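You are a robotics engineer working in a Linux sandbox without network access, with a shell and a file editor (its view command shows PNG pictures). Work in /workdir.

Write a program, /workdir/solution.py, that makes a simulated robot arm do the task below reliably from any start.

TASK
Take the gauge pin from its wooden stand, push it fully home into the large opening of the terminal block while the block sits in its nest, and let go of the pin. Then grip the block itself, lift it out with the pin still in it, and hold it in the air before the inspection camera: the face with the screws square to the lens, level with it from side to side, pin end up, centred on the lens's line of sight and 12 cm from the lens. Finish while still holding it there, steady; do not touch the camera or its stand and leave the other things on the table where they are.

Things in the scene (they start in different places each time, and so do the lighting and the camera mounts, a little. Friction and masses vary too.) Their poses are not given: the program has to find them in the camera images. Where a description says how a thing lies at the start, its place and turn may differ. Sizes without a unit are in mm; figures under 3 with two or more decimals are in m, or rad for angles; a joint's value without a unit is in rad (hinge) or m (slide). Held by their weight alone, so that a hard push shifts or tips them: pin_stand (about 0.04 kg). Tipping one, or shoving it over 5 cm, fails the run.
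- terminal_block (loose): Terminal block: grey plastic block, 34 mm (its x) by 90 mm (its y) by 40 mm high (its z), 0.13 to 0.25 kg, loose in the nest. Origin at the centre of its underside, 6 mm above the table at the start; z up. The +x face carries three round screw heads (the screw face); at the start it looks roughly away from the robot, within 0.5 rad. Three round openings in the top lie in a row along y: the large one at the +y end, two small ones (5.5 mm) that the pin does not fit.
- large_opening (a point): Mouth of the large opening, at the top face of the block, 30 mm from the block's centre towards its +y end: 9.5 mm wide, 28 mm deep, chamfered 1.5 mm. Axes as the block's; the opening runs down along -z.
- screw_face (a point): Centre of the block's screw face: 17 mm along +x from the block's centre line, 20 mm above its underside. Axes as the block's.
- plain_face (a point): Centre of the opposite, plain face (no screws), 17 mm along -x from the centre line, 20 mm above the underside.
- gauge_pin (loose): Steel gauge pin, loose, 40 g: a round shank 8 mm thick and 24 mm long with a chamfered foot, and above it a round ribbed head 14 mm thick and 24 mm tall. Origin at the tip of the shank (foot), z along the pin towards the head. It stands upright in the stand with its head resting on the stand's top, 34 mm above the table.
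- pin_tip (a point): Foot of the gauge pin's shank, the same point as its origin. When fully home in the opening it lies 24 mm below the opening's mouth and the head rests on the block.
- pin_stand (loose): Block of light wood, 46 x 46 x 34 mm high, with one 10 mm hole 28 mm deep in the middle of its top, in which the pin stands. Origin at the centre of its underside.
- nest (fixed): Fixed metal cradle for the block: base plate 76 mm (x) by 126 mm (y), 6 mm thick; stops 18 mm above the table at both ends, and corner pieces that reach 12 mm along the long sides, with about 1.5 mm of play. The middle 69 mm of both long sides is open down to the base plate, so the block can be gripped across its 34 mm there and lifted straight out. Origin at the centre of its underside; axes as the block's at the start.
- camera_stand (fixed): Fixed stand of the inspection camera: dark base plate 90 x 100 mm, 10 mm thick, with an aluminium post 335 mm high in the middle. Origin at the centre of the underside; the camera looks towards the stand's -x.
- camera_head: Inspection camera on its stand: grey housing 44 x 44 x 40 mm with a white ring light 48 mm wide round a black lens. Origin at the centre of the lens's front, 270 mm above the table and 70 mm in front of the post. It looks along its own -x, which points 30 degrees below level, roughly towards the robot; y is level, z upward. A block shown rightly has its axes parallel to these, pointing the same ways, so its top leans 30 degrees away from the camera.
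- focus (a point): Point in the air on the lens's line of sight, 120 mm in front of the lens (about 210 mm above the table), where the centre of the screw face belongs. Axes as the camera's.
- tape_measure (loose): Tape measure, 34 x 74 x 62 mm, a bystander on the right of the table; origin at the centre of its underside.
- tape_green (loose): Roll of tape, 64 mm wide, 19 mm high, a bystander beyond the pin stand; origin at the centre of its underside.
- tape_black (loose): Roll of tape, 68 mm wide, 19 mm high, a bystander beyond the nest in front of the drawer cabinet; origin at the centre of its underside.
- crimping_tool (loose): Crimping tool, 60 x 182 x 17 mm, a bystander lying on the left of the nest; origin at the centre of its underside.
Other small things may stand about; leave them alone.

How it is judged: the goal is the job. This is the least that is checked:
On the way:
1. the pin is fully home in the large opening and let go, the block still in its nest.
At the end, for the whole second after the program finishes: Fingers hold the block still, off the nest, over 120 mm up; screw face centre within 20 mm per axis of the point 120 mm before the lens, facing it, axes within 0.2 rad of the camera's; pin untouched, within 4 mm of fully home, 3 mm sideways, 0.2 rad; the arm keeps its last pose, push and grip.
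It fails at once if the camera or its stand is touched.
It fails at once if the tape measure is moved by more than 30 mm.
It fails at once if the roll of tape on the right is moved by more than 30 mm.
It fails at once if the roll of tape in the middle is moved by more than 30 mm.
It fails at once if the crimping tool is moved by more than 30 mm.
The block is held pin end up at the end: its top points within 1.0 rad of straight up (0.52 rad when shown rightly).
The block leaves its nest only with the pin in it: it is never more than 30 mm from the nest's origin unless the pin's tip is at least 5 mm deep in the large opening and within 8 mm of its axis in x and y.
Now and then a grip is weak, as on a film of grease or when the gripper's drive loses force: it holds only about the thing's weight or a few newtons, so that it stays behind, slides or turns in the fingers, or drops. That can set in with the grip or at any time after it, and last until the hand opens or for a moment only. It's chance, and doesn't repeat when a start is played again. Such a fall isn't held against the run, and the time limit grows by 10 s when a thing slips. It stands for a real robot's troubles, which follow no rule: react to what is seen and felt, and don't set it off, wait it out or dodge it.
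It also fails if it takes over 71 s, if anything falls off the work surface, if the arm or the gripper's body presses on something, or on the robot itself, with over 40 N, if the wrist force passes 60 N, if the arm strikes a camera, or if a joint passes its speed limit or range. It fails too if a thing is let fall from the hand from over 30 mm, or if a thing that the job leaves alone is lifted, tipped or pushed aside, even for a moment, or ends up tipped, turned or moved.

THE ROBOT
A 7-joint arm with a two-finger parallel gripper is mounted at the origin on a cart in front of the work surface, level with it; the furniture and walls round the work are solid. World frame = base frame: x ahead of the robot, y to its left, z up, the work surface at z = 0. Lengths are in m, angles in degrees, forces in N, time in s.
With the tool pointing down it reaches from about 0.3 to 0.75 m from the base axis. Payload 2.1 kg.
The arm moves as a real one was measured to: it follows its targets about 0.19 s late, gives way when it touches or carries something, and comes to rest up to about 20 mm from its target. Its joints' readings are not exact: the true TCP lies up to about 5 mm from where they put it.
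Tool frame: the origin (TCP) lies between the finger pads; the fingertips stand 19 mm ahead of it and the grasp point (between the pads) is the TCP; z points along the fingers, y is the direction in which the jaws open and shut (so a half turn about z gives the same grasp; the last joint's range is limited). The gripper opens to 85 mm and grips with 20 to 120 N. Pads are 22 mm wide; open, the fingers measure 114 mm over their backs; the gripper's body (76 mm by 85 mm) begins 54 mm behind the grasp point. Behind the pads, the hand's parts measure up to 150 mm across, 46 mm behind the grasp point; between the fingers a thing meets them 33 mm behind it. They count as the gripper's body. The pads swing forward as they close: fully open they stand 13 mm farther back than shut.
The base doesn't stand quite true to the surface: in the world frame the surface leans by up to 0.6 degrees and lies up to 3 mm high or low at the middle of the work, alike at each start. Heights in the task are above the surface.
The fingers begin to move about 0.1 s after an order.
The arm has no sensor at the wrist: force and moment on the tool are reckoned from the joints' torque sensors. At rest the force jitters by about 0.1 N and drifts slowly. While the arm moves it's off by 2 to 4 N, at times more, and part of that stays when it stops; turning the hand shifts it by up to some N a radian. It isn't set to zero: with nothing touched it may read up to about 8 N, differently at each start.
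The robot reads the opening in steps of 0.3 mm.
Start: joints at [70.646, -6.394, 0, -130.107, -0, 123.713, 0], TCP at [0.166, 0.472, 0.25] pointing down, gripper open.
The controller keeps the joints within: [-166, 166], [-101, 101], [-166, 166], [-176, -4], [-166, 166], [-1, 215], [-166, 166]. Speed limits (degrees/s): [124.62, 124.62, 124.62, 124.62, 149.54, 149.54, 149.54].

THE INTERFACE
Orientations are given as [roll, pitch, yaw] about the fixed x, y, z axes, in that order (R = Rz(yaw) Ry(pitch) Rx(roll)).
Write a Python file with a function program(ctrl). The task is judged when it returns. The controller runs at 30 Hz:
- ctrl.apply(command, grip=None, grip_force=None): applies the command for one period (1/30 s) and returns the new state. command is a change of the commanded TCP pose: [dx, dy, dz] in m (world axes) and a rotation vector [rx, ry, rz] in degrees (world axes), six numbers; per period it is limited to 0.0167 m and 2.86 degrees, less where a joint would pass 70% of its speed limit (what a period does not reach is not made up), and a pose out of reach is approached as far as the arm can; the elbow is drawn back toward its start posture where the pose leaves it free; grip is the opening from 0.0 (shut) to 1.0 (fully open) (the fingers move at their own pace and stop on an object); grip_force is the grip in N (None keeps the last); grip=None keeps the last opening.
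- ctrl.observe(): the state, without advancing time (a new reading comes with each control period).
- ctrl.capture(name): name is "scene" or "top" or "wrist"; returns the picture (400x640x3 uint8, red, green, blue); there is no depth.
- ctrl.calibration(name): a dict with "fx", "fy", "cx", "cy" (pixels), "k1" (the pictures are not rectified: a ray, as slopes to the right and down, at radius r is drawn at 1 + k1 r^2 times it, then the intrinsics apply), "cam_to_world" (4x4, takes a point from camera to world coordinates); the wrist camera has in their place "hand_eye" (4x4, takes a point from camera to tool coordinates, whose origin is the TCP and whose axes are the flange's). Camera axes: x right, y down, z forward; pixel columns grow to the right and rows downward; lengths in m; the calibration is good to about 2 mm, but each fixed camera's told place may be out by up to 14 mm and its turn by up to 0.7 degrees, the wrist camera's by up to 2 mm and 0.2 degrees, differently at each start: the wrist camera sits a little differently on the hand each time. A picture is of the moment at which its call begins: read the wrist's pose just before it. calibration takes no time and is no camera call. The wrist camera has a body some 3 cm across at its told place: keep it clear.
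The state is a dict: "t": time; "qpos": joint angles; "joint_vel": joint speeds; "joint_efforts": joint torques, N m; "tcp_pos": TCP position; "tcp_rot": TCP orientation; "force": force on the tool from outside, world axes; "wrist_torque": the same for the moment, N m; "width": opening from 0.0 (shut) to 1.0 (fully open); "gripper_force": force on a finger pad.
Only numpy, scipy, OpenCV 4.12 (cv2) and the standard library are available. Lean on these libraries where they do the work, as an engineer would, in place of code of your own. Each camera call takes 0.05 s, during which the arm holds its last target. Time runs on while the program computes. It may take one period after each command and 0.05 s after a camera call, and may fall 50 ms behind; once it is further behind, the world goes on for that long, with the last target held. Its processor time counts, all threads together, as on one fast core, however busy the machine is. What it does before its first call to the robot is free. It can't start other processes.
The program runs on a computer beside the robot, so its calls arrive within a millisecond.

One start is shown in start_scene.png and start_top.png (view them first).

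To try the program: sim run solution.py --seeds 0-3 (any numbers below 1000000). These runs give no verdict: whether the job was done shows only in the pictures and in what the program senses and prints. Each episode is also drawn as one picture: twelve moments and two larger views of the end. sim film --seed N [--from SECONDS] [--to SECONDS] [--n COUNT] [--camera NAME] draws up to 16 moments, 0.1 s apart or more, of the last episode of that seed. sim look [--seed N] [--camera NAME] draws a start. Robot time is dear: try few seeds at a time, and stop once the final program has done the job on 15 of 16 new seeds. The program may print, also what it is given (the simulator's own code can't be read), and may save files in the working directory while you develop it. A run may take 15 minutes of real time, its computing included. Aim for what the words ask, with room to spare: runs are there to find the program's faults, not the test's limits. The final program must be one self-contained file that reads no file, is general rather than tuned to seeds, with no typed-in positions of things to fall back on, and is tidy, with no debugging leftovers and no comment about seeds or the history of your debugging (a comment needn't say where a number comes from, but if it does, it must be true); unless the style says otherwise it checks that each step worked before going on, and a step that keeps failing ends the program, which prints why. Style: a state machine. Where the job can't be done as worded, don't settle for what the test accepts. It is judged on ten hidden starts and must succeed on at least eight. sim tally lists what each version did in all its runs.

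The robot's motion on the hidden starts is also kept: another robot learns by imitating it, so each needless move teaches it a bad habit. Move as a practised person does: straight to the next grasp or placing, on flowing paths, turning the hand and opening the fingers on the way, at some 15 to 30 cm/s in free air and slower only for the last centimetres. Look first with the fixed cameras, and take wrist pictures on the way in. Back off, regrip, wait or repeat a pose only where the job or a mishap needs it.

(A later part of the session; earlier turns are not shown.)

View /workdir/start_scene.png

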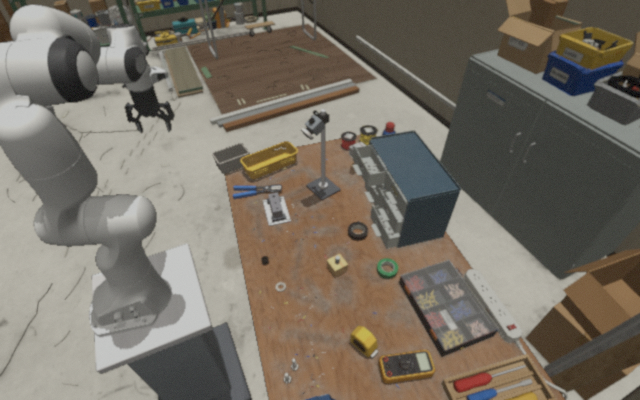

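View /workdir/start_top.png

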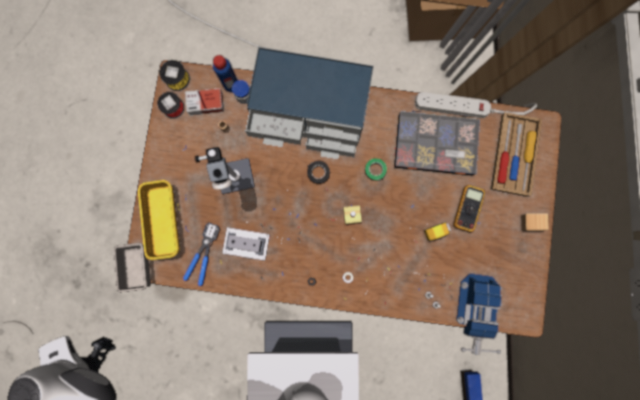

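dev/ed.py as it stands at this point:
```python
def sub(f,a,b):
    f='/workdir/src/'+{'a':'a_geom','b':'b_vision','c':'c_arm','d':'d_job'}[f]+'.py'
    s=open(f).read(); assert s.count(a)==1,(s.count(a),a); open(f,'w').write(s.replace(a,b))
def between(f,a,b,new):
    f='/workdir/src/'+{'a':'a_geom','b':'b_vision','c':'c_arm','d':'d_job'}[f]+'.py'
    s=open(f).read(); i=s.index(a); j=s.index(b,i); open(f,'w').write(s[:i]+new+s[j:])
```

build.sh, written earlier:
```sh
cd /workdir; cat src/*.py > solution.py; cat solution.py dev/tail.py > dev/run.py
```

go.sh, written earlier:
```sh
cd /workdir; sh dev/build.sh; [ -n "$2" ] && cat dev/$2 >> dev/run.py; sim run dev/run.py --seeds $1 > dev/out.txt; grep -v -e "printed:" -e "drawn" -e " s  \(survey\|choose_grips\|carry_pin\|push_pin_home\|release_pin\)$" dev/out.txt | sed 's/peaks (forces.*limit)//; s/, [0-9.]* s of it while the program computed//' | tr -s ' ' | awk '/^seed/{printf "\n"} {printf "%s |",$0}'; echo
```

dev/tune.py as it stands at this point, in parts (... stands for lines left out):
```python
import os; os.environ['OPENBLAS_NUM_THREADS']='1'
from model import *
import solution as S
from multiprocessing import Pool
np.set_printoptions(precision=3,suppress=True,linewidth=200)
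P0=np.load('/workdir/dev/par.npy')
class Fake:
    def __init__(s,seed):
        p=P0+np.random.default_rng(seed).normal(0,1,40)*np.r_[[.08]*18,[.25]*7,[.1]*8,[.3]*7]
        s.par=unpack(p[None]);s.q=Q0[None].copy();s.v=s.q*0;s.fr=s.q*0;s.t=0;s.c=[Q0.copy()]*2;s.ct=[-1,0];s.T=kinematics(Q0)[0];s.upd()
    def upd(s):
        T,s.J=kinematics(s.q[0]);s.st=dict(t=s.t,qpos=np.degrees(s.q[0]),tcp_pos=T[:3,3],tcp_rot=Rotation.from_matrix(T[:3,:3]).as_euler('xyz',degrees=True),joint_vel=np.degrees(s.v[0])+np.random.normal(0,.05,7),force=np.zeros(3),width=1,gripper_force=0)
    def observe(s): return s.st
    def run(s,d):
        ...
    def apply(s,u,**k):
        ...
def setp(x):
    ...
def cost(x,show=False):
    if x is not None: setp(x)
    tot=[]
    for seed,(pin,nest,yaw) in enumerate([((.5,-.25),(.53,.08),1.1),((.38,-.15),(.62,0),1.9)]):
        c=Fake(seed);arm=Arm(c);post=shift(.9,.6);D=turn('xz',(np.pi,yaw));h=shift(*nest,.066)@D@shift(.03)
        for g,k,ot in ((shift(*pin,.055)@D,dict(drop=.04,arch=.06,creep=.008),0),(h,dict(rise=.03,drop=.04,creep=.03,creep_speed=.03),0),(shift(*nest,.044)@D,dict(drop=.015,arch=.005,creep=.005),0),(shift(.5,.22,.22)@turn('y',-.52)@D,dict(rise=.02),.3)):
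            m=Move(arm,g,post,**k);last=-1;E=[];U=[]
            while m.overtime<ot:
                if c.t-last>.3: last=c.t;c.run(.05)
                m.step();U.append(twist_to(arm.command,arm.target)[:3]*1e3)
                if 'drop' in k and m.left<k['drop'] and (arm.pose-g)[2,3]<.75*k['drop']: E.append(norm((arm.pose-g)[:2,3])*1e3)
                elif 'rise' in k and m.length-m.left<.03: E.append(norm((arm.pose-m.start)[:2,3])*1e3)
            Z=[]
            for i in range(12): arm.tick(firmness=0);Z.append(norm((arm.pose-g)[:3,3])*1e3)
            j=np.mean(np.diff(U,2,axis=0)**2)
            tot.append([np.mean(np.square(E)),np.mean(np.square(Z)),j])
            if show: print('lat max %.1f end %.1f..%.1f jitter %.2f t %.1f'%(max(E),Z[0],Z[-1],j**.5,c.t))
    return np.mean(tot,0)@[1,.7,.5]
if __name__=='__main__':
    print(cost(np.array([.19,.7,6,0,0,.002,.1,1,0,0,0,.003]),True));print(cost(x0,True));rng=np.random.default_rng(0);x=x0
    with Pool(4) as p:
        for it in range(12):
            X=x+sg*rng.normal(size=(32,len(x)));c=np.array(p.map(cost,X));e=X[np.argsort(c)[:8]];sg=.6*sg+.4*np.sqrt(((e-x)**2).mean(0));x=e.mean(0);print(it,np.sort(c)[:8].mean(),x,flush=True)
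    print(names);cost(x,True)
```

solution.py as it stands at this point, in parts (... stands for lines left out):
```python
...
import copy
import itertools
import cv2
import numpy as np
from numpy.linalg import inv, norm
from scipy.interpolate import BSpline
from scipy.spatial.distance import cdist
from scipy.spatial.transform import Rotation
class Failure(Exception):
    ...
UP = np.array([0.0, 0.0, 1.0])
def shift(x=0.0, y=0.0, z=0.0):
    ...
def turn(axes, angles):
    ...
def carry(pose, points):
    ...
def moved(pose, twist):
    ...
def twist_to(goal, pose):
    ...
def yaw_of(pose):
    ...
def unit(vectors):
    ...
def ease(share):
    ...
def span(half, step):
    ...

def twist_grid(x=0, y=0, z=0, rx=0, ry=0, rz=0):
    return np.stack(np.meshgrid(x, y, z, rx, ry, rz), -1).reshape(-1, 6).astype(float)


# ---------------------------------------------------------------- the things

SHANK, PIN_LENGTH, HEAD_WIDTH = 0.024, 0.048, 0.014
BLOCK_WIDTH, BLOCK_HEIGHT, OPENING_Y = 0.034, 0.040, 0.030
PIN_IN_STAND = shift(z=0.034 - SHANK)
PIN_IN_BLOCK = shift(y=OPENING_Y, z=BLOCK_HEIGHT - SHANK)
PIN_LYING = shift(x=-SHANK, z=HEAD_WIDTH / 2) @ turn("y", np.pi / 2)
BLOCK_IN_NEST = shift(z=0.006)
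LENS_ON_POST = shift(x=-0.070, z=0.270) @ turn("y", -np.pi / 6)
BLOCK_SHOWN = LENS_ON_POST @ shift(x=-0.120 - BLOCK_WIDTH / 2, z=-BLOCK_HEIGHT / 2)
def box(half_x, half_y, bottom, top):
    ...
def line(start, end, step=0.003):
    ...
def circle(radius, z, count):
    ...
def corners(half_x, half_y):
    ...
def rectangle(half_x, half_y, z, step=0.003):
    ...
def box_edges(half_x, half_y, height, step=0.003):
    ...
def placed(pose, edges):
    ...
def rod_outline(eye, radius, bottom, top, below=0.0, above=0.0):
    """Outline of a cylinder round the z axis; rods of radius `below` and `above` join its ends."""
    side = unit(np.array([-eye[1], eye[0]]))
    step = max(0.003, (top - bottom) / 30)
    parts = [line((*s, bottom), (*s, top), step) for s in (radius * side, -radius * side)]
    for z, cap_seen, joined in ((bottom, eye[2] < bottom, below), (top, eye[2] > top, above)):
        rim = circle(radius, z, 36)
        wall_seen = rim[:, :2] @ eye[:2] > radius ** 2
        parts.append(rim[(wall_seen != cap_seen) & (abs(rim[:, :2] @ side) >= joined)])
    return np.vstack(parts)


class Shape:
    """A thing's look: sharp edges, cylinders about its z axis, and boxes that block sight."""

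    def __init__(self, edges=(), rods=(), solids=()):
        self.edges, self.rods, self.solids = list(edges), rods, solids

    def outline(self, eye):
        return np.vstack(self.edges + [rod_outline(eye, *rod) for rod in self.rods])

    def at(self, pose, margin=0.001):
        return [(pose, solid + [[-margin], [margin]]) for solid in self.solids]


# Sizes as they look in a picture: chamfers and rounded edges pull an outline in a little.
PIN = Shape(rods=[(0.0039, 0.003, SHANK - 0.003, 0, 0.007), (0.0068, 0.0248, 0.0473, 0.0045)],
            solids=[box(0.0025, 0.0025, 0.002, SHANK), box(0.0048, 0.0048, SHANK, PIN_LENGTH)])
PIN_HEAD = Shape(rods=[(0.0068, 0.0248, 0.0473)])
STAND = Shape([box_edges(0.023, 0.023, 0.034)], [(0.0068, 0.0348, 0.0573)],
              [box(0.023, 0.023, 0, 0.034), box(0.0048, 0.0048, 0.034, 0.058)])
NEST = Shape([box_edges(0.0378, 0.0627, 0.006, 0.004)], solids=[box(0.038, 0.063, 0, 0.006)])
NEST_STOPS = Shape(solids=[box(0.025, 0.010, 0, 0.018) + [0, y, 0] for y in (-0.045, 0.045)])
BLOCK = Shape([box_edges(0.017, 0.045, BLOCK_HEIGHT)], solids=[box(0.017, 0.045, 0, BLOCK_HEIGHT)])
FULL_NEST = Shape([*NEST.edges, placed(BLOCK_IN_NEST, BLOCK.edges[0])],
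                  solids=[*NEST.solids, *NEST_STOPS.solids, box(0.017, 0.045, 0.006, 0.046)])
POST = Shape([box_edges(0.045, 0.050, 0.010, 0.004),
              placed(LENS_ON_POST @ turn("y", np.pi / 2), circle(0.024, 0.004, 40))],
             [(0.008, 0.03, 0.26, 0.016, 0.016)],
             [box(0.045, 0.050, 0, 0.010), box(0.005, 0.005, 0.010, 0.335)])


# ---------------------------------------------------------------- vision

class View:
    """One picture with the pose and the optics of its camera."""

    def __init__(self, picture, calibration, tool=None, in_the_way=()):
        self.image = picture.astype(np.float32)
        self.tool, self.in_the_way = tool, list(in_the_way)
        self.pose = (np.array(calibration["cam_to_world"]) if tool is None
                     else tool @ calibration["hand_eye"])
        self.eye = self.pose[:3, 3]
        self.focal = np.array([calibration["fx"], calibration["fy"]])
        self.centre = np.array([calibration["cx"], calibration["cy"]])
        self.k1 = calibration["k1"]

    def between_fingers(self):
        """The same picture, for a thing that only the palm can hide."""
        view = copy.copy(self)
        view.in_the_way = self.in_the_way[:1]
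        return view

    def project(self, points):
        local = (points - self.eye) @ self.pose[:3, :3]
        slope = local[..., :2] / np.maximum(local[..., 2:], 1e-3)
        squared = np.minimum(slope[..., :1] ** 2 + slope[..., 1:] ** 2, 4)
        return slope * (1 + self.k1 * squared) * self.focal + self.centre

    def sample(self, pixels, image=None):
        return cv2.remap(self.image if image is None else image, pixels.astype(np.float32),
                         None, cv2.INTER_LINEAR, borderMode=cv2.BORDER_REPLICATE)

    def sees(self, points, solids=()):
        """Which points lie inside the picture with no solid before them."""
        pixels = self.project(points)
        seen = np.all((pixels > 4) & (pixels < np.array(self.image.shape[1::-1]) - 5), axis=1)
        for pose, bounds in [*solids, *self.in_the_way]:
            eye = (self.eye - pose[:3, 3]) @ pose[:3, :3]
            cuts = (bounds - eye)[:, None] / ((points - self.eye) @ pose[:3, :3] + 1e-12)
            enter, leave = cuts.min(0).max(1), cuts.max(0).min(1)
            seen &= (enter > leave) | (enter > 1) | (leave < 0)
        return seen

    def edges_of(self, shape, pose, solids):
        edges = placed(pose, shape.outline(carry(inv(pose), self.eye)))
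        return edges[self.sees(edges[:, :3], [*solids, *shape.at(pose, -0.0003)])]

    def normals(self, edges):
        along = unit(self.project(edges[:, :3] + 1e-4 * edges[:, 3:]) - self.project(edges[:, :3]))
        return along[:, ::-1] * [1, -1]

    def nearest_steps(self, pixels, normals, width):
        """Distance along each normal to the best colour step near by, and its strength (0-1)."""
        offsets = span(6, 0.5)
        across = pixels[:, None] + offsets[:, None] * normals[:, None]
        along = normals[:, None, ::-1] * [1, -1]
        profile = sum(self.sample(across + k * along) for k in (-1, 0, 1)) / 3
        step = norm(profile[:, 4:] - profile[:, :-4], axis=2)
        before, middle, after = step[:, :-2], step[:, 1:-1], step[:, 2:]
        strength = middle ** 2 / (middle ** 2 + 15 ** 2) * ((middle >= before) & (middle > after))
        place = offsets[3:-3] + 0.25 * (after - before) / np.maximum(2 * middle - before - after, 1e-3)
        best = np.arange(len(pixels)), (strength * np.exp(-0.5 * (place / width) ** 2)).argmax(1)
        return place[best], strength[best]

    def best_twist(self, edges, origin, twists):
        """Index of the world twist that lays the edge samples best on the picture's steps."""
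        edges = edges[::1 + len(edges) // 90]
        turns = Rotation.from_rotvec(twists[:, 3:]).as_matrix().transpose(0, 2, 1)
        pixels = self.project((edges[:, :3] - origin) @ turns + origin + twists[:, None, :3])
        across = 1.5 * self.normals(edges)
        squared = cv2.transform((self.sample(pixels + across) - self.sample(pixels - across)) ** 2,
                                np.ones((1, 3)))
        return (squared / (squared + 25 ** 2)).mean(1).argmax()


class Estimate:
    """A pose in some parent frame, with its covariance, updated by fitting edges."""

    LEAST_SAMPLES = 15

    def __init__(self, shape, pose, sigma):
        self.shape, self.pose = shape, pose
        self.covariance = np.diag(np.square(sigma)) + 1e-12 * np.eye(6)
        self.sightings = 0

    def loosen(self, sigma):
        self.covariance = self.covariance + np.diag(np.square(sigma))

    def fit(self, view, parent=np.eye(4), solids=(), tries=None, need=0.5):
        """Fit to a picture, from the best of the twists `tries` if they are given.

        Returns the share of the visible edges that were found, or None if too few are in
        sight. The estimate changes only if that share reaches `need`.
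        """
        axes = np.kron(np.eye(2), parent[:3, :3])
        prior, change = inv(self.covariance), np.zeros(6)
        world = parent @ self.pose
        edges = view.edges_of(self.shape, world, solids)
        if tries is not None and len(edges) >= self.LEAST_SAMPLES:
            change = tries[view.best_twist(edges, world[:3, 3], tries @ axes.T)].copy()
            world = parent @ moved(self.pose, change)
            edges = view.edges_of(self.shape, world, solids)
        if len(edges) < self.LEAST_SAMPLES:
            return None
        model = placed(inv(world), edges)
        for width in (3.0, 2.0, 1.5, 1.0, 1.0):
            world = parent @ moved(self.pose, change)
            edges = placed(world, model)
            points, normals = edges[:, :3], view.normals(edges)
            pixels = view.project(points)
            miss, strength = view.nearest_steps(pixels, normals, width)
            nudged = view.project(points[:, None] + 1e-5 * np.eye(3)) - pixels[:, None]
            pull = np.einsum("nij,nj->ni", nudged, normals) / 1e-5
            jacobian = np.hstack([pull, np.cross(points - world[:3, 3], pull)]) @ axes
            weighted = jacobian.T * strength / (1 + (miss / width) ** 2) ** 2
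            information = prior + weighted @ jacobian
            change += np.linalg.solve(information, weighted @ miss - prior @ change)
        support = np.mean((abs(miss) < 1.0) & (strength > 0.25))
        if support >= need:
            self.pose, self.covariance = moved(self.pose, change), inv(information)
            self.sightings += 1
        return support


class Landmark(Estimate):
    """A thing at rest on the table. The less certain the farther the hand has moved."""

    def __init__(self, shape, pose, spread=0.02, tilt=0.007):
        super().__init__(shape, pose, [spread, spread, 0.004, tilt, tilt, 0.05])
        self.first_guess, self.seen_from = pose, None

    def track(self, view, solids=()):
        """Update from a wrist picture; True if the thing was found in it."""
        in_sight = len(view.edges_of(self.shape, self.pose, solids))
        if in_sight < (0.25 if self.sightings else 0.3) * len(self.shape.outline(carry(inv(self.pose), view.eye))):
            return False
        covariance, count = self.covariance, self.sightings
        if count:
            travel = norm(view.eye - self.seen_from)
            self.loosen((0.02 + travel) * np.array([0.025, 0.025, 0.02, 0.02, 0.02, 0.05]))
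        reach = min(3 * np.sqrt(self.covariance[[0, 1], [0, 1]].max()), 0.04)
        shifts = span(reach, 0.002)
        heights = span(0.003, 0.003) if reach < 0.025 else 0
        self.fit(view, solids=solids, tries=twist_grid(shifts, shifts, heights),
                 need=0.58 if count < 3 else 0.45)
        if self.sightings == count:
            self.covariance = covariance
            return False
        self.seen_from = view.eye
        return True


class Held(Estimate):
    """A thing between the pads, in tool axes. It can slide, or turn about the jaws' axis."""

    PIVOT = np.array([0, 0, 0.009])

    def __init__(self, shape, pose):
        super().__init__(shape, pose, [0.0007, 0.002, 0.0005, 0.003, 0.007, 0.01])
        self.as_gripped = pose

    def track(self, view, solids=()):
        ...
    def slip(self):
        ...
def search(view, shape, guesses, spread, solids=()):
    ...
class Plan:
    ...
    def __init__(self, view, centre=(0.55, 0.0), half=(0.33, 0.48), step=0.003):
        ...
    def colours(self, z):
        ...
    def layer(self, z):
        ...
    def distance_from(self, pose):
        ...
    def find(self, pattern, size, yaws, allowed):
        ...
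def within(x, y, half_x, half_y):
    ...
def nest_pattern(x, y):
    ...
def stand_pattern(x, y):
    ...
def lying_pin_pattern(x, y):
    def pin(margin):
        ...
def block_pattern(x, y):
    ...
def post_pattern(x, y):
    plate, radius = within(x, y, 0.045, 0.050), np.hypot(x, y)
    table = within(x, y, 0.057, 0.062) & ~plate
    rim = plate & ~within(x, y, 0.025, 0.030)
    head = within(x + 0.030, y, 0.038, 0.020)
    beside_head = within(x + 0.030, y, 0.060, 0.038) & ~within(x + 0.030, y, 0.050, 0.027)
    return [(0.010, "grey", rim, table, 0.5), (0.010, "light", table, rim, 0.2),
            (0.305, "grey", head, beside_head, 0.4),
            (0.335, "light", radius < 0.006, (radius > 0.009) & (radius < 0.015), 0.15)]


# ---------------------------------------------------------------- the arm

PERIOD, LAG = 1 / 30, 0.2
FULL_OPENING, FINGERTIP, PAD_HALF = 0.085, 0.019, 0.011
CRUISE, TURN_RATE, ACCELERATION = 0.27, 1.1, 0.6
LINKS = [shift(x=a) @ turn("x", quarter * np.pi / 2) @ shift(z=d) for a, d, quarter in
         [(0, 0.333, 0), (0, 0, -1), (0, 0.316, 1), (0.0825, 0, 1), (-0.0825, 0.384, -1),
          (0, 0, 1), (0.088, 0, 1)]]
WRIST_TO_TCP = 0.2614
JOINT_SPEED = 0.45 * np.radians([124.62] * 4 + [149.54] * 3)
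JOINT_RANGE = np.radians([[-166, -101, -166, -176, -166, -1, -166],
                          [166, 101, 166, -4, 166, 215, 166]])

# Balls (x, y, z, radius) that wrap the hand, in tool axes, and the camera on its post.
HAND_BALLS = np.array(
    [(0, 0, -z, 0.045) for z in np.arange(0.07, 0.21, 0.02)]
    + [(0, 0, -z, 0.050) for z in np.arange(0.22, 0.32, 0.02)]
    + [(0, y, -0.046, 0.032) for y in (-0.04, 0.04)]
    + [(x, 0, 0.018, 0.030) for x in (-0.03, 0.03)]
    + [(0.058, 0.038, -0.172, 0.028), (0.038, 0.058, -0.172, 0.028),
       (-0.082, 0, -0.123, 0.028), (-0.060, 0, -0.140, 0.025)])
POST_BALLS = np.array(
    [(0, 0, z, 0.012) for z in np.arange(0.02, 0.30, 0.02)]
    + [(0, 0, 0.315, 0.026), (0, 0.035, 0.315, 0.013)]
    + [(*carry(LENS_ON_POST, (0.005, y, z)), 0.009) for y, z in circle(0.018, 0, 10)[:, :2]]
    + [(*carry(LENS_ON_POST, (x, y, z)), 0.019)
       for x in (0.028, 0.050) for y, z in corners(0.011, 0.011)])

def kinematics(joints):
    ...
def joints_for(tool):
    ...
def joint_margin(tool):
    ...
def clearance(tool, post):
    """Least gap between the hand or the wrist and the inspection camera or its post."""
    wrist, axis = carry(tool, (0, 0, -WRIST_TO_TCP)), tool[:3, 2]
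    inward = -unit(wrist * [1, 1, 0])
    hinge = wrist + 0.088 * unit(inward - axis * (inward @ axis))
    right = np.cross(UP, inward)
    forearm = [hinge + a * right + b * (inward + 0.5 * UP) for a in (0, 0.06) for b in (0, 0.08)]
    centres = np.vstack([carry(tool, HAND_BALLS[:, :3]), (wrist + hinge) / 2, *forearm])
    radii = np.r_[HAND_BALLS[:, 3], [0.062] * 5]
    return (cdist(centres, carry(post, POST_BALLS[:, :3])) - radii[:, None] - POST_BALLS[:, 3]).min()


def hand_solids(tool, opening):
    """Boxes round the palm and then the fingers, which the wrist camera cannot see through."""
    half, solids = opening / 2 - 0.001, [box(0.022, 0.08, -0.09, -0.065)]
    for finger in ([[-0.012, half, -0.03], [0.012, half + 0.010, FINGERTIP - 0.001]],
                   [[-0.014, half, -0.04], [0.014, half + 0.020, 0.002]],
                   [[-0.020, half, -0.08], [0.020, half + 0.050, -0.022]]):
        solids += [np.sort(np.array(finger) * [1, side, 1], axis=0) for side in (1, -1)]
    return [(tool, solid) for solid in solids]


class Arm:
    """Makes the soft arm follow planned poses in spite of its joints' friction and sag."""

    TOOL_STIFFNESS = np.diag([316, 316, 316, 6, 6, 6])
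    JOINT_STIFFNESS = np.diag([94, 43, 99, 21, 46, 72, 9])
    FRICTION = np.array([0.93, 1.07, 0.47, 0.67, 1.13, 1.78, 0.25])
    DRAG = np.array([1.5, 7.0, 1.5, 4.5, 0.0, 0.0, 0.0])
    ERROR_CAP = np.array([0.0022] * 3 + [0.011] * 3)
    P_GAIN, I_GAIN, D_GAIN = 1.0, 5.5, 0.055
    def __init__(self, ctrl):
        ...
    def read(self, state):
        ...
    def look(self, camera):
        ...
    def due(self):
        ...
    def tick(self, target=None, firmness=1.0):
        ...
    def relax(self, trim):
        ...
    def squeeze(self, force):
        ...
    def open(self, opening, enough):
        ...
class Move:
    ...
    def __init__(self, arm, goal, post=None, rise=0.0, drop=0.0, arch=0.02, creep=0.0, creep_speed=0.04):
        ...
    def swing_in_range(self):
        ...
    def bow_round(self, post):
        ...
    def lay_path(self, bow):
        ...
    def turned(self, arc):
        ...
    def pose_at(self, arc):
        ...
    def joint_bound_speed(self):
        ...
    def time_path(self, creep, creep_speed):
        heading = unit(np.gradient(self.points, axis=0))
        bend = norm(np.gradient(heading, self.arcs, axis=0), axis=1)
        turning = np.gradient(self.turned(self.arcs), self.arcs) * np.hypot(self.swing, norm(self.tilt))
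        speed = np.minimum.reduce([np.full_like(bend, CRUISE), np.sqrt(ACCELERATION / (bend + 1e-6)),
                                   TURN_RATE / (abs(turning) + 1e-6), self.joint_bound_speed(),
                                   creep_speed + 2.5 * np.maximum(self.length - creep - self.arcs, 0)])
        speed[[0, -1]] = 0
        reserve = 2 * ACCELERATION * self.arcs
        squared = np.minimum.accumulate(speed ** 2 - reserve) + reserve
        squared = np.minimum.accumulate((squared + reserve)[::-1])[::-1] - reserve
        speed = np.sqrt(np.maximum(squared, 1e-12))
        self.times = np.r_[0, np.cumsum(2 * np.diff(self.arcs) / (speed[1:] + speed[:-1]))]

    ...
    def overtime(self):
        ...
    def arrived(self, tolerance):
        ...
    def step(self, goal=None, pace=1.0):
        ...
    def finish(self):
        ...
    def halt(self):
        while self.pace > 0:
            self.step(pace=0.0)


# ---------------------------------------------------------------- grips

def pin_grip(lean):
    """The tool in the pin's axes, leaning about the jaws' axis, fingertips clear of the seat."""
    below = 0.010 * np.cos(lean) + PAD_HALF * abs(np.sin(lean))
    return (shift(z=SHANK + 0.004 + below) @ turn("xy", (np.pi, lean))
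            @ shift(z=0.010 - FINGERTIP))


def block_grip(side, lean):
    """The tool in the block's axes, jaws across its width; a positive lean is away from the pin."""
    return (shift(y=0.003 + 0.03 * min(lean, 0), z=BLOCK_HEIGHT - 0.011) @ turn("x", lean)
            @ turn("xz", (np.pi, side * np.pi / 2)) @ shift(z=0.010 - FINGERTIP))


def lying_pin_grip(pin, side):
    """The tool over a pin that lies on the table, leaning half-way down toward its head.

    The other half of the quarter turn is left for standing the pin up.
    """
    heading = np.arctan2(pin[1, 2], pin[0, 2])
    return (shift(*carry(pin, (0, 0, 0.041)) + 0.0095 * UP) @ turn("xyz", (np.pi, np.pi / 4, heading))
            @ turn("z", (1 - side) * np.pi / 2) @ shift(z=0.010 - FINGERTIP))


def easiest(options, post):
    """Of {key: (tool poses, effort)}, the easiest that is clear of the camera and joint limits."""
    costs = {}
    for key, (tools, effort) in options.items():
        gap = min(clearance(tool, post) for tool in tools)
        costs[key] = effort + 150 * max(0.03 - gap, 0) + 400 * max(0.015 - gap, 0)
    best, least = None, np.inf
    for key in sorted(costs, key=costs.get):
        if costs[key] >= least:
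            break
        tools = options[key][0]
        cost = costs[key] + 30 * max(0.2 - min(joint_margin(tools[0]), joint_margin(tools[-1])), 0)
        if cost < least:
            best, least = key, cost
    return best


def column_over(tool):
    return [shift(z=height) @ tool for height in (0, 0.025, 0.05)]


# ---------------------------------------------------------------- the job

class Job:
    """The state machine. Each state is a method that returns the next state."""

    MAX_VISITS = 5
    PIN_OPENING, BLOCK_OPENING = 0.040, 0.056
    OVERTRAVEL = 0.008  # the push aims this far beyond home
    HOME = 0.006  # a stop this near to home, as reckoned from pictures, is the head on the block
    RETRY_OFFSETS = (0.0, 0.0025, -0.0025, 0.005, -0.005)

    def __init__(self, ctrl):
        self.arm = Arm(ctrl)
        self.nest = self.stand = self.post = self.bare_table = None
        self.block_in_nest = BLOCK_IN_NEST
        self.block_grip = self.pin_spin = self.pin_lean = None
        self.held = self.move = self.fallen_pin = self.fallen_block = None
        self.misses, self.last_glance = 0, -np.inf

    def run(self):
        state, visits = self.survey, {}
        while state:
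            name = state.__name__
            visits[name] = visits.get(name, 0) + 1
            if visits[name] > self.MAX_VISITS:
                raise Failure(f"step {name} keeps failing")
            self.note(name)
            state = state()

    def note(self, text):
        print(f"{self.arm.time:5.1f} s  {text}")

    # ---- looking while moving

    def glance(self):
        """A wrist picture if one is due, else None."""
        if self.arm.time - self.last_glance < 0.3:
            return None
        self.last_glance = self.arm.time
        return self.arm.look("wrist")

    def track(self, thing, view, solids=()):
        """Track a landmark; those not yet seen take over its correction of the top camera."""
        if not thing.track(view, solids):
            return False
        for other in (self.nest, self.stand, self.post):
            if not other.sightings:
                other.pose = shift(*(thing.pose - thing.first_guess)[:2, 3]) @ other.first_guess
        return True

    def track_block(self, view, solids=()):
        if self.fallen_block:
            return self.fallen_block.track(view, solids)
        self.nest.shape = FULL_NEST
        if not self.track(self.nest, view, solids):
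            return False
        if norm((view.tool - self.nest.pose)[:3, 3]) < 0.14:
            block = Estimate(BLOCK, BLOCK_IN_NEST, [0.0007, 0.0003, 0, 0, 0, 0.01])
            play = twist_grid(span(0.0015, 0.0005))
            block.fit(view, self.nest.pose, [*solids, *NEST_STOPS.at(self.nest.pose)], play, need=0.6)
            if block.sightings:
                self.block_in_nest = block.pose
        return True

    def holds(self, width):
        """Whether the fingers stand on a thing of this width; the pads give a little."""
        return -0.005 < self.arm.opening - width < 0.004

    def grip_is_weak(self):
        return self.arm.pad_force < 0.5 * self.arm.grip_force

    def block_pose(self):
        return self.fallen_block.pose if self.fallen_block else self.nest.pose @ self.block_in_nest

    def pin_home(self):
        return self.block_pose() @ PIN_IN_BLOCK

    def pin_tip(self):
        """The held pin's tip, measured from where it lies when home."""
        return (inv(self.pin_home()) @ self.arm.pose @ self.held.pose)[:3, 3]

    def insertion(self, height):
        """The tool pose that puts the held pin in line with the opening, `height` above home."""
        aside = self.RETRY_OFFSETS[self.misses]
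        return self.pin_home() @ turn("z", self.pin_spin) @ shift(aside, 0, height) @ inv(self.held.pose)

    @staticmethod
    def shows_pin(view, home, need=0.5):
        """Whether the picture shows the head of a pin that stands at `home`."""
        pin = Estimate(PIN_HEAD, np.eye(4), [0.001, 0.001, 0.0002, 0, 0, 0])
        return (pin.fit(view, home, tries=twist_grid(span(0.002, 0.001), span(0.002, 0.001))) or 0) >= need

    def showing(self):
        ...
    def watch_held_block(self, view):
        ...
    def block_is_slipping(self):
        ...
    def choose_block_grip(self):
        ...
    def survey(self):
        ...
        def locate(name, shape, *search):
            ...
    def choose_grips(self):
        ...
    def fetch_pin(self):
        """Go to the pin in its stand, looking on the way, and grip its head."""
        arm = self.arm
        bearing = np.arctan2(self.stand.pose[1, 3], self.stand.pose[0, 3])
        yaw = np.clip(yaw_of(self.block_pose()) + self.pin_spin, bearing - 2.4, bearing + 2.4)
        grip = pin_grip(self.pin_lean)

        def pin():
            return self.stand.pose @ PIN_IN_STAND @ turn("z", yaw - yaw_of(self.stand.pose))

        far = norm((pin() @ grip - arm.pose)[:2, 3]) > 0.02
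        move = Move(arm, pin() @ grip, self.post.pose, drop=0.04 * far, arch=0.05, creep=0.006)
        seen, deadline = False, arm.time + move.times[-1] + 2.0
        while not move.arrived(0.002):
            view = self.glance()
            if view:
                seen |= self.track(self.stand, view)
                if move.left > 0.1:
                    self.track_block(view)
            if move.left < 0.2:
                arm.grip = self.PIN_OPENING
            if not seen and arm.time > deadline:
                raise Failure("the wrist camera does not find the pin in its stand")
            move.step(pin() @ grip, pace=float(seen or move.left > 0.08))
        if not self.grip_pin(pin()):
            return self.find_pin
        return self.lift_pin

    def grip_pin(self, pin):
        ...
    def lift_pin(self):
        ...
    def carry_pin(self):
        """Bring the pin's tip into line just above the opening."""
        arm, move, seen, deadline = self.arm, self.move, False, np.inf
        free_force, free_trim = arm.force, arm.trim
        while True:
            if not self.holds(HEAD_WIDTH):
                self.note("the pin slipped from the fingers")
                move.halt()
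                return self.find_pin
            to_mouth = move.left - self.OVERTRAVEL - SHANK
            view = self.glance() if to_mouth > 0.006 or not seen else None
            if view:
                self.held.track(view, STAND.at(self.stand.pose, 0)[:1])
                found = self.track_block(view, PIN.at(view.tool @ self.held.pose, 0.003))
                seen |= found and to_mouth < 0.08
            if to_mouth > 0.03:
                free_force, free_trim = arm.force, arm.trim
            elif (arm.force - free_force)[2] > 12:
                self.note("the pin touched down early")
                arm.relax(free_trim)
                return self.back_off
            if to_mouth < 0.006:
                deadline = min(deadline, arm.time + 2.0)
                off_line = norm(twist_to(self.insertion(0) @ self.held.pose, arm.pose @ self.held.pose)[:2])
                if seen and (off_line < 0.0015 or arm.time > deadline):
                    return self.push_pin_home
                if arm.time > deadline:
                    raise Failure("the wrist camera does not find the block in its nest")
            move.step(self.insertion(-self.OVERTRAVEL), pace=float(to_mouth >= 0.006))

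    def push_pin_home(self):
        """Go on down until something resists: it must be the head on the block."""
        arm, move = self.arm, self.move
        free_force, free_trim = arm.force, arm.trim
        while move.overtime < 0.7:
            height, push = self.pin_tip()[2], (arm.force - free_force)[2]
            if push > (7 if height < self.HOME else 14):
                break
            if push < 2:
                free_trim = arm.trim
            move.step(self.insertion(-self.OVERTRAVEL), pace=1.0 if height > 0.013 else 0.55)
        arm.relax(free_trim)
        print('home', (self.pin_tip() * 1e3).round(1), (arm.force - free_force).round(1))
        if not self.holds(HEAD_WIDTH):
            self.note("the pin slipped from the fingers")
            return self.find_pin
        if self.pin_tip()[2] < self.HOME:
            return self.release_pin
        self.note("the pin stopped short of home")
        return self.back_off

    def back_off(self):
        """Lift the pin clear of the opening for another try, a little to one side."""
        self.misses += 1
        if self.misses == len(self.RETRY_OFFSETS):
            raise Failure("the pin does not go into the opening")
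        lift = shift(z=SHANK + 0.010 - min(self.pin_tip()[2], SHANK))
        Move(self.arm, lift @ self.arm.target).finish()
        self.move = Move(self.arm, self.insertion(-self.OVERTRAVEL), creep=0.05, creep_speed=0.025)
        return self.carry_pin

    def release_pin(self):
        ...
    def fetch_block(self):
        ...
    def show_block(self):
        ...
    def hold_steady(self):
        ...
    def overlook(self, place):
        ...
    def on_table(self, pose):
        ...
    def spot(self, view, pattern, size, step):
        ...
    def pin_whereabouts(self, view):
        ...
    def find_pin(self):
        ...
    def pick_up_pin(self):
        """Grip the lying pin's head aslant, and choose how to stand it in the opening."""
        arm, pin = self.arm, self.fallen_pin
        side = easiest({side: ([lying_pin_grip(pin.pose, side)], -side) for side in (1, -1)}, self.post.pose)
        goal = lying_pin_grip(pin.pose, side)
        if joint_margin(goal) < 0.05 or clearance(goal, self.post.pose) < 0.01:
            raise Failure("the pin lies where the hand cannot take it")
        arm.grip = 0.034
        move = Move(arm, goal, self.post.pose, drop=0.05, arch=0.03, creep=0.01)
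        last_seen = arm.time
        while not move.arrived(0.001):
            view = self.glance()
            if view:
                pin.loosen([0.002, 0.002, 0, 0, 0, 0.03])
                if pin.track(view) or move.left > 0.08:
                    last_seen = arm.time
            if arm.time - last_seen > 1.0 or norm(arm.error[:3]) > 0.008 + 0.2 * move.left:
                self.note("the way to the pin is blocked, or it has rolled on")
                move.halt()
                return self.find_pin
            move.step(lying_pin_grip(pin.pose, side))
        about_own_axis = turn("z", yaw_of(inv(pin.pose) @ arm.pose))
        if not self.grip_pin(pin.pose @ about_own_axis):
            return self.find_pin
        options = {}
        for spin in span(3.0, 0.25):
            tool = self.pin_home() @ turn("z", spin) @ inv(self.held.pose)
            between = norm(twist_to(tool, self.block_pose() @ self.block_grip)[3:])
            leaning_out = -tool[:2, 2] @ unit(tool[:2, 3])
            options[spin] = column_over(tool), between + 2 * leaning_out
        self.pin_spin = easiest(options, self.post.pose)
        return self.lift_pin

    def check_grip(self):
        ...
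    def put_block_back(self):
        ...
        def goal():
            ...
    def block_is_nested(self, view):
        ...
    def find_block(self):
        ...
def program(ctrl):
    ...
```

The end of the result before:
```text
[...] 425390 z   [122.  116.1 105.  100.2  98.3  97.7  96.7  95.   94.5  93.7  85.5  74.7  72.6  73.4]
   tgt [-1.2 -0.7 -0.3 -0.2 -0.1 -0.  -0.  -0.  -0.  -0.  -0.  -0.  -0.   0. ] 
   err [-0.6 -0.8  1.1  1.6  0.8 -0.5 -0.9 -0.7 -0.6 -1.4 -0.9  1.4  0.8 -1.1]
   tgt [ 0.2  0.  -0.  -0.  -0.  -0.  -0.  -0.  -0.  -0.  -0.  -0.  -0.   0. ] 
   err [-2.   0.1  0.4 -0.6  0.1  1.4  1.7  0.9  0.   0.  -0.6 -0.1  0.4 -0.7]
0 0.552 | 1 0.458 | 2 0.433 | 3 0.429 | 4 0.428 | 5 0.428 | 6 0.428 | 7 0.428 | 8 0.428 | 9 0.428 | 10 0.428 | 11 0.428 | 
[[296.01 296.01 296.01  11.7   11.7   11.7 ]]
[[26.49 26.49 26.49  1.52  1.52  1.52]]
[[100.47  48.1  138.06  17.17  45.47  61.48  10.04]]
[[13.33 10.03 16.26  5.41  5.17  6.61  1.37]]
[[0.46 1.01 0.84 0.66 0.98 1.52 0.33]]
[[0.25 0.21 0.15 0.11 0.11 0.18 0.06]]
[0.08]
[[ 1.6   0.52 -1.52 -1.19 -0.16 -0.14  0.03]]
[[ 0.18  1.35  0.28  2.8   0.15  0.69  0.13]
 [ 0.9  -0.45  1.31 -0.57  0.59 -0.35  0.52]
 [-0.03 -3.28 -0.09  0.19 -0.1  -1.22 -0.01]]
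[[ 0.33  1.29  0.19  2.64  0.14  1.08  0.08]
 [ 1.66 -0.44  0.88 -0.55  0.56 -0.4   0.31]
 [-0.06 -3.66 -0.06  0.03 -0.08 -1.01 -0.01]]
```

```bash
cd /workdir/dev; python3 - <<'E'
s=open('tune.py').read()
s=s.replace("p=P0+","p=(P0 if seed==0 else P2)+").replace("class Fake","P2=np.load('/workdir/dev/par2.npy');P2[33:]=P0[33:]\nclass Fake")
a=s.index("names=");b=s.index("def cost")
s=s[:a]+'''names='LAG P I D f1 f246 f357 d1 d2 d4'.split()
x0=np.array([.2,1,5.5,.055,.93,1,1,1.5,7,4.5]);sg=np.array([.01,.3,1.5,.04,.4,.2,.3,2,2,1.5])
F0=np.array([1, 1.07, 0.47, 0.67, 1.13, 1.78, 0.25])
def setp(x):
    S.LAG=x[0];A=S.Arm;A.P_GAIN,A.I_GAIN,A.D_GAIN=x[1:4];A.FRICTION=F0*x[[4,5,6,5,6,5,6]];A.DRAG=np.array([x[7],x[8],x[7],x[9],0,0,0])
'''+s[b:]
s=s.replace("((.38,-.15),(.62,0),1.9)]","((.38,-.15),(.62,0),1.9),((.5,-.1),(.58,.04),1.2),((.6,-.28),(.45,.1),1.6)]")
s=s.replace("last=-1;E=[]","last=-1;g0=g;rng=np.random.default_rng(seed);E=[]").replace("last=c.t;c.run(.05)","last=c.t;c.run(.05);g=shift(*rng.normal(size=2)*min(.002,.02*max(0,m.left-k.get('creep',0)-.005)))@g0").replace("m.step()","m.step(g)")
s=s.replace("print(cost(np.array([.19,.7,6,0,0,.002,.1,1,0,0,0,.003]),True));","").replace("range(12):\n            X","range(9):\n            X").replace("[1,.7,.5]","[1,.5,.2]")
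open('tune.py','w').write(s)
from ed import *
sub('c',"creep_speed + 2.5 *","creep_speed + 2.2 *")
E
sh build.sh; python3 tune.py
```

```text
lat max 3.2 end 0.9..1.1 jitter 2.52 t 5.0
lat max 1.4 end 0.8..0.6 jitter 1.74 t 9.3
lat max 2.1 end 1.4..1.4 jitter 0.92 t 10.9
lat max 1.2 end 0.8..0.7 jitter 1.70 t 13.7
lat max 2.1 end 1.0..1.7 jitter 2.47 t 4.5
lat max 1.4 end 0.7..0.7 jitter 1.62 t 8.5
lat max 1.0 end 1.1..1.4 jitter 0.82 t 10.1
lat max 1.5 end 0.7..0.6 jitter 1.66 t 13.3
lat max 2.5 end 1.1..1.6 jitter 2.53 t 4.5
lat max 2.2 end 0.7..0.7 jitter 1.23 t 8.2
lat max 2.3 end 0.5..0.6 jitter 0.90 t 9.8
lat max 0.9 end 1.6..1.2 jitter 1.69 t 12.8
lat max 2.7 end 1.7..1.2 jitter 2.39 t 5.2
lat max 2.7 end 0.4..0.4 jitter 1.89 t 9.9
lat max 2.2 end 0.8..0.5 jitter 1.16 t 11.4
lat max 3.7 end 1.5..0.8 jitter 1.76 t 14.2
2.9140163550278264
0 3.028231578066811 [0.199 0.831 5.63  0.049 0.881 0.99  1.012 2.371 7.415 4.648]
1 2.7037056032483955 [0.203 0.845 5.997 0.052 0.893 0.879 0.89  1.375 8.457 5.116]
2 2.669494536155564 [0.203 0.81  5.535 0.046 0.753 0.805 0.937 0.833 8.3   5.259]
3 2.515195259659186 [0.203 0.821 5.989 0.042 0.398 0.772 0.819 1.085 9.122 4.901]
4 2.3284782256787127 [0.209 0.859 5.961 0.045 0.718 0.69  0.784 1.905 9.409 4.407]
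5 2.1482838114556695 [0.208 0.822 5.874 0.048 0.917 0.632 0.919 2.302 9.59  3.73 ]
6 2.11965304580211 [0.208 0.876 5.642 0.047 1.096 0.751 0.882 2.668 9.292 3.455]
7 2.0730849429876996 [0.208 0.819 5.884 0.043 1.006 0.716 0.836 2.785 9.549 3.215]
8 1.9839703685734782 [0.207 0.792 5.8   0.045 0.889 0.719 0.852 3.19  9.653 2.873]
['LAG', 'P', 'I', 'D', 'f1', 'f246', 'f357', 'd1', 'd2', 'd4']
lat max 2.7 end 1.8..1.2 jitter 2.38 t 5.1
lat max 1.3 end 0.5..0.4 jitter 1.65 t 9.5
lat max 1.8 end 0.5..0.6 jitter 0.76 t 11.1
lat max 0.6 end 0.9..0.7 jitter 1.54 t 13.9
lat max 1.6 end 1.4..1.0 jitter 2.47 t 4.5
lat max 1.3 end 0.3..0.2 jitter 1.54 t 8.6
lat max 1.2 end 0.2..0.9 jitter 0.56 t 10.2
lat max 1.4 end 0.7..0.6 jitter 1.42 t 13.4
lat max 1.6 end 1.0..0.7 jitter 2.52 t 4.5
lat max 0.8 end 0.6..0.5 jitter 1.24 t 8.2
lat max 2.4 end 1.1..0.6 jitter 0.71 t 9.8
lat max 1.4 end 1.1..1.1 jitter 1.57 t 12.8
lat max 2.6 end 0.7..0.4 jitter 2.43 t 5.2
lat max 0.9 end 0.4..0.4 jitter 1.80 t 9.9
lat max 2.0 end 0.4..0.5 jitter 0.89 t 11.5
lat max 0.4 end 1.2..0.9 jitter 1.51 t 14.3
```

```bash
cd /workdir/dev; python3 - <<'E'
from ed import *
sub('c',"1 / 30, 0.2\n","1 / 30, 0.205\n")
sub('c',"[0.93, 1.07, 0.47, 0.67, 1.13, 1.78, 0.25]","[0.7, 0.8, 0.4, 0.5, 0.95, 1.3, 0.2]")
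sub('c',"[1.5, 7.0, 1.5, 4.5,","[3.0, 9.5, 3.0, 3.0,")
sub('c',"1.0, 5.5, 0.055","0.8, 5.8, 0.045")
sub('c',"    + [(x, 0, 0.018, 0.030) for x in (-0.03, 0.03)]\n","")
sub('c',"POST_BALLS = np","LOAD_BALLS = np.array([(x, 0, 0.018, 0.030) for x in (-0.03, 0.03)])\nPOST_BALLS = np")
sub('c',"that wrap the hand, in tool axes,","that wrap the hand and its load, in tool axes,")
sub('c','''    centres = np.vstack([carry(tool, HAND_BALLS[:, :3]), (wrist + hinge) / 2, *forearm])
    radii = np.r_[HAND_BALLS[:, 3],''','''    balls = np.vstack([HAND_BALLS, LOAD_BALLS])
    centres = np.vstack([carry(tool, balls[:, :3]), (wrist + hinge) / 2, *forearm])
    radii = np.r_[balls[:, 3],''')
sub('c',"def hand_solids",'''def body_gap(tool, solids):
    """Least gap between the hand, fingers apart, and any of the (pose, box) solids."""
    gaps = []
    for pose, bounds in solids:
        centres = carry(inv(pose) @ tool, HAND_BALLS[:, :3])
        gaps.append(norm(centres - np.clip(centres, *bounds), axis=1) - HAND_BALLS[:, 3])
    return np.min(gaps)


def hand_solids''')
sub('c',"the hand, fingers apart, and","the hand's body and")
between('d',"def lying_pin_grip","def easiest",'''def lying_pin_grip(pin, side, lean):
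    """The tool over a pin that lies on the table, leaning toward its head.

    What `lean` lacks of a quarter turn is the hand's lean once the pin is stood up.
    """
    heading = np.arctan2(pin[1, 2], pin[0, 2])
    pad = carry(pin, (0, 0, 0.041)) + (corner_depth(lean) - 0.006) * UP
    return (shift(*pad) @ turn("xyz", (np.pi, lean, heading)) @ turn("z", (1 - side) * np.pi / 2)
            @ shift(z=-PAD_POINT))


''')
between('d',"def pin_grip","def block_grip",'''def corner_depth(lean):
    """How far the lowest corner of a leaning fingertip lies below the pad point."""
    return (FINGERTIP - PAD_POINT) * np.cos(lean) + PAD_HALF * abs(np.sin(lean))


def pin_grip(lean):
    """The tool in the pin's axes, leaning about the jaws' axis, fingertips clear of the seat."""
    return shift(z=SHANK + 0.004 + corner_depth(lean)) @ turn("xy", (np.pi, lean)) @ shift(z=-PAD_POINT)


''')
sub('d',"shift(z=0.010 - FINGERTIP)","shift(z=-PAD_POINT)")
sub('c',"FULL_OPENING, FINGERTIP, PAD_HALF = 0.085, 0.019, 0.011\n","")
sub('a',"SHANK, PIN_LENGTH, HEAD_WIDTH =","FULL_OPENING, FINGERTIP, PAD_HALF = 0.085, 0.019, 0.011\nPAD_POINT = 0.009  # the middle of the part of the pads that grips, ahead of the TCP\nSHANK, PIN_LENGTH, HEAD_WIDTH =")
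sub('b',"np.array([0, 0, 0.009])","PAD_POINT * UP")
sub('d',"return -0.005 <","return -0.0065 <")
between('d',"        side = easiest({side","        arm.grip = 0.034",'''        things = [*BLOCK.at(self.block_pose()), *STAND.at(self.stand.pose)[:1]]

        def crowding(tool):
            return 200 * max(0.005 - body_gap(tool, things), 0)

        options = {}
        for side, lean in itertools.product((1, -1), (0.78, 0.65, 0.52)):
            tool = lying_pin_grip(pin.pose, side, lean)
            options[side, lean] = column_over(tool), crowding(tool) - side - lean
        grip = easiest(options, self.post.pose)
        goal = lying_pin_grip(pin.pose, *grip)
        if joint_margin(goal) < 0.05 or clearance(goal, self.post.pose) < 0.005 or body_gap(goal, things) < -0.01:
            raise Failure("the pin lies where the hand cannot take it")
''')
sub('d',"move.step(lying_pin_grip(pin.pose, side))","move.step(lying_pin_grip(pin.pose, *grip))")
sub('d',"between + 2 * leaning_out","between + 2 * leaning_out + crowding(tool)")
sub('d','''        far = norm((pin() @ grip - arm.pose)[:2, 3]) > 0.02
        move = Move(arm, pin() @ grip, self.post.pose, drop=0.04 * far, arch=0.05, creep=0.006)''','''        away = twist_to(arm.pose, pin() @ grip)
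        move = Move(arm, pin() @ grip, self.post.pose, drop=0.04 * (norm(away[:2]) > 0.012),
                    arch=np.clip(away[2] - 0.09, 0, 0.05), creep=0.004)''')
between('d',"            if to_mouth < 0.006:\n                deadline","                if arm.time > deadline:",'''            off_line.append(self.off_line())
            if to_mouth < 0.006:
                deadline = min(deadline, arm.time + 2.0)
                heading_for = 2 * off_line[-1] - off_line[-5:][0]
                lined_up = max(norm(off_line[-1]), norm(heading_for)) < 0.0016
                if seen and (lined_up or arm.time > deadline):
                    return self.push_pin_home
''')
sub('d',"arm, move, seen, deadline = self.arm, self.move, False, np.inf\n","arm, move, seen, deadline, off_line = self.arm, self.move, False, np.inf, []\n")
sub('d',"    @staticmethod\n    def shows_pin",'''    def off_line(self):
        """How far the held pin's tip lags beside the line it is aimed along."""
        return ((self.arm.pose - self.insertion(self.pin_tip()[2])) @ self.held.pose)[:2, 3]

    @staticmethod
    def shows_pin''')
sub('d',"        print('home', (self.pin_tip() * 1e3).round(1), (arm.force - free_force).round(1))\n","")
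sub('d','''another try, a little to one side."""
        self.misses += 1''','''another try; aim a little aside if it was on its line."""
        self.misses += int(norm(self.off_line()) < 0.002)''')
sub('d',"self.RETRY_OFFSETS = x" if 0 else "(0.0, 0.0025, -0.0025, 0.005, -0.005)","(0.0, 0.002, -0.002, 0.004, -0.004)")
E
cat >> tail.py <<'E'
_pp=Job.push_pin_home
def push_pin_home(s):
    n=len(_REC['ticks']); r=_pp(s); H=inv(s.pin_home()); D=np.array([(H@k['pose']@s.held.pose)[:3,3] for k in _REC['ticks'][n:]]); i=abs(D[:,2]-.024).argmin()
    print('entry',(D[i,:2]*1e3).round(1),'home',(s.pin_tip()*1e3).round(1)); return r
Job.push_pin_home=push_pin_home
_run2=Job.run
def _r2(s):
    try: _run2(s)
    finally:
        T=_REC['ticks']; print('gap %.0f'%(1e3*min(clearance(k['pose'],s.post.pose) for k in T[::4])),'vend %.1f'%(1e3*norm((T[-1]['pose']-T[-4]['pose'])[:3,3])/(T[-1]['t']-T[-4]['t'])))
Job.run=_r2
E
sed -i 's/survey\\|choose_grips/survey\\|lift_pin\\|fetch_pin\\|hold_steady\\|choose_grips/; s/s\/peaks (forces.\*limit)\/\/;/s\/peaks (forces.*limit)\/\/; s\/of its pose before.*\/\/;/' go.sh; sh go.sh 200-215
```

```text

seed 200: ran (16.38 s) | : {'wrist_N': 13.06, 'joint_speed': 0.49} | key 425454 | grip yaw 1.57 lean -0.00 | pin spin 1.57 lean -0.15 | entry [ 0.1 -0.6] home [0.5 0.5 0.9] | 9.8 s fetch_block | 11.3 s show_block | 15.0 s done: block within 1.4 mm and 0.005 rad  | gap 42 vend 0.0 |
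seed 201: ran (15.85 s) | : {'wrist_N': 12.89, 'joint_speed': 0.51} | key 400751 | grip yaw 1.57 lean -0.00 | pin spin 1.57 lean 0.00 | entry [-0.3 0.2] home [0.9 0.2 0.7] | 9.6 s fetch_block | 11.1 s show_block | 11.6 s check_grip | 11.6 s the grip on the block gave way | 11.6 s show_block | 14.4 s done: block within 1.3 mm and 0.003 rad  | gap 73 vend 0.8 |
seed 202: ran (14.86 s) | : {'wrist_N': 16.01, 'joint_speed': 0.54} | key 434397 | grip yaw 1.57 lean 0.15 | pin spin 1.57 lean -0.15 | entry [-0. -0.1] home [0.9 0. 1.3] | 9.2 s fetch_block | 10.7 s show_block | 13.5 s done: block within 2.0 mm and 0.005 rad  | gap 40 vend 0.3 |
seed 203: ran (15.1 s) | : {'wrist_N': 8.04, 'joint_speed': 0.57} | key 404071 | grip yaw 1.57 lean 0.30 | pin spin 1.57 lean -0.45 | entry [ 0.3 -0.6] home [ 0.5 -0.2 3. ] | 9.2 s fetch_block | 10.7 s show_block | 13.7 s done: block within 3.2 mm and 0.005 rad  | gap 37 vend 1.2 |
seed 204: ran (14.47 s) | : {'wrist_N': 13.28, 'joint_speed': 0.47} | key 407845 | grip yaw 1.57 lean -0.00 | pin spin 1.57 lean 0.00 | entry [ 0.4 -0.2] home [-0. 0.1 1.5] | 9.0 s fetch_block | 10.5 s show_block | 13.0 s done: block within 1.4 mm and 0.005 rad  | gap 58 vend 0.2 |
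seed 205: ran (15.25 s) | : {'wrist_N': 8.64, 'joint_speed': 0.54} | key 408111 | grip yaw 1.57 lean -0.00 | pin spin 1.57 lean 0.00 | entry [ 0.2 -1.4] home [ 0.9 0.7 -0.1] | 9.2 s fetch_block | 10.8 s show_block | 13.8 s done: block within 2.1 mm and 0.004 rad  | gap 73 vend 0.1 |
seed 206: ran (15.64 s) | : {'wrist_N': 8.32, 'joint_speed': 0.53} | key 423367 | grip yaw 1.57 lean -0.00 | pin spin 1.57 lean 0.00 | entry [0.3 0.1] home [ 1. -0. 1.7] | 9.4 s fetch_block | 10.9 s show_block | 14.2 s done: block within 1.2 mm and 0.007 rad  | gap 66 vend 0.6 |
seed 207: ran (15.11 s) | : {'wrist_N': 9.42, 'joint_speed': 0.47} | key 396089 | grip yaw 1.57 lean -0.00 | pin spin 1.57 lean 0.00 | entry [0.2 0.2] home [ 0.3 0. -2.1] | 9.0 s fetch_block | 10.5 s show_block | 13.7 s done: block within 2.3 mm and 0.006 rad  | gap 73 vend 3.8 |
seed 208: ran (21.77 s) | : {'wrist_N': 25.49, 'joint_speed': 0.55} | key 440819 | grip yaw -1.57 lean -0.00 | pin spin -1.57 lean 0.15 | 11.3 s the pin stopped short of home | entry [1.9 0.7] home [ 1.9 0.7 30.1] | 11.3 s back_off | 13.5 s the pin touched down early | 13.5 s back_off | 15.8 s the pin touched down early | 15.8 s back_off | 17.7 s the pin touched down early | 17.7 s back_off | 20.0 s the pin touched down early | 20.0 s back_off | gap 43 vend 22.8 | Stopped: step carry_pin keeps failing |
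seed 209: ran (15.17 s) | : {'wrist_N': 8.33, 'joint_speed': 0.33} | key 408376 | grip yaw 1.57 lean -0.00 | pin spin 1.57 lean 0.00 | entry [0.4 0.4] home [ 0.2 0.4 -4.6] | 9.3 s fetch_block | 10.8 s show_block | 13.8 s done: block within 0.5 mm and 0.001 rad  | gap 72 vend 0.1 |
seed 210: ran (16.42 s) | : {'wrist_N': 12.34, 'joint_speed': 0.55} | key 405484 | grip yaw -1.57 lean -0.00 | pin spin -1.57 lean 0.00 | entry [-0.2 -0. ] home [ 1.2 -0.1 0.4] | 10.4 s fetch_block | 11.9 s show_block | 15.0 s done: block within 1.3 mm and 0.007 rad  | gap 52 vend 0.3 |
seed 211: ran (18.89 s) | : {'wrist_N': 7.19, 'joint_speed': 0.58} | key 419460 | grip yaw -1.57 lean -0.00 | pin spin -1.17 lean 0.15 | entry [0.5 0.9] home [-1.1 0.5 5.6] | 10.3 s fetch_block | 12.1 s show_block | 12.5 s check_grip | 12.5 s the grip on the block gave way | 12.5 s put_block_back | 13.0 s find_block | 13.3 s fetch_block | 14.4 s show_block | 17.5 s done: block within 1.2 mm and 0.003 rad  | gap 48 vend 2.8 |
seed 212: ran (15.82 s) | : {'wrist_N': 7.27, 'joint_speed': 0.56} | key 402518 | grip yaw -1.57 lean -0.00 | pin spin -1.17 lean 0.00 | entry [ 0. -0.8] home [ 0.4 -0.2 1.2] | 9.8 s fetch_block | 11.6 s show_block | 14.4 s done: block within 1.0 mm and 0.010 rad  | gap 51 vend 0.5 |
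seed 213: ran (14.99 s) | : {'wrist_N': 9.99, 'joint_speed': 0.56} | key 420286 | grip yaw 1.57 lean 0.15 | pin spin 1.57 lean -0.15 | entry [ 0.5 -0.7] home [1.2 0.3 2.1] | 8.9 s fetch_block | 10.5 s show_block | 13.6 s done: block within 3.5 mm and 0.002 rad  | gap 47 vend 5.5 |
seed 214: ran (15.22 s) | : {'wrist_N': 10.33, 'joint_speed': 0.58} | key 414237 | grip yaw 1.57 lean -0.00 | pin spin 1.57 lean 0.00 | entry [ 0.5 -0.2] home [ 1.5 -0.3 0.4] | 9.9 s fetch_block | 11.4 s show_block | 13.8 s done: block within 1.3 mm and 0.002 rad  | gap 71 vend 1.1 |
seed 215: ran (28.69 s) | : {'wrist_N': 17.19, 'joint_speed': 0.53} | key 425436 | grip yaw 1.57 lean -0.00 | pin spin 1.57 lean 0.00 | 9.8 s the pin stopped short of home | entry [ 0. -0.9] home [ 1.6 -0.4 7.3] | 9.8 s back_off | 14.4 s the pin stopped short of home | entry [1.1 0.1] home [ 0.1 -0.2 6.9] | 14.4 s back_off | 19.0 s the pin stopped short of home | entry [-0.4 0.1] home [-0.1 -0.1 6.7] | 19.0 s back_off | 21.9 s the pin stopped short of home | entry [-0.9 0.1] home [-0.2 -0.4 6.7] | 21.9 s back_off | 26.6 s the pin stopped short of home | entry [-1.9 0.3] home [-0.4 0.1 6.7] | 26.6 s back_off | gap 32 vend 7.0 | Stopped: step carry_pin keeps failing |16 run |
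```

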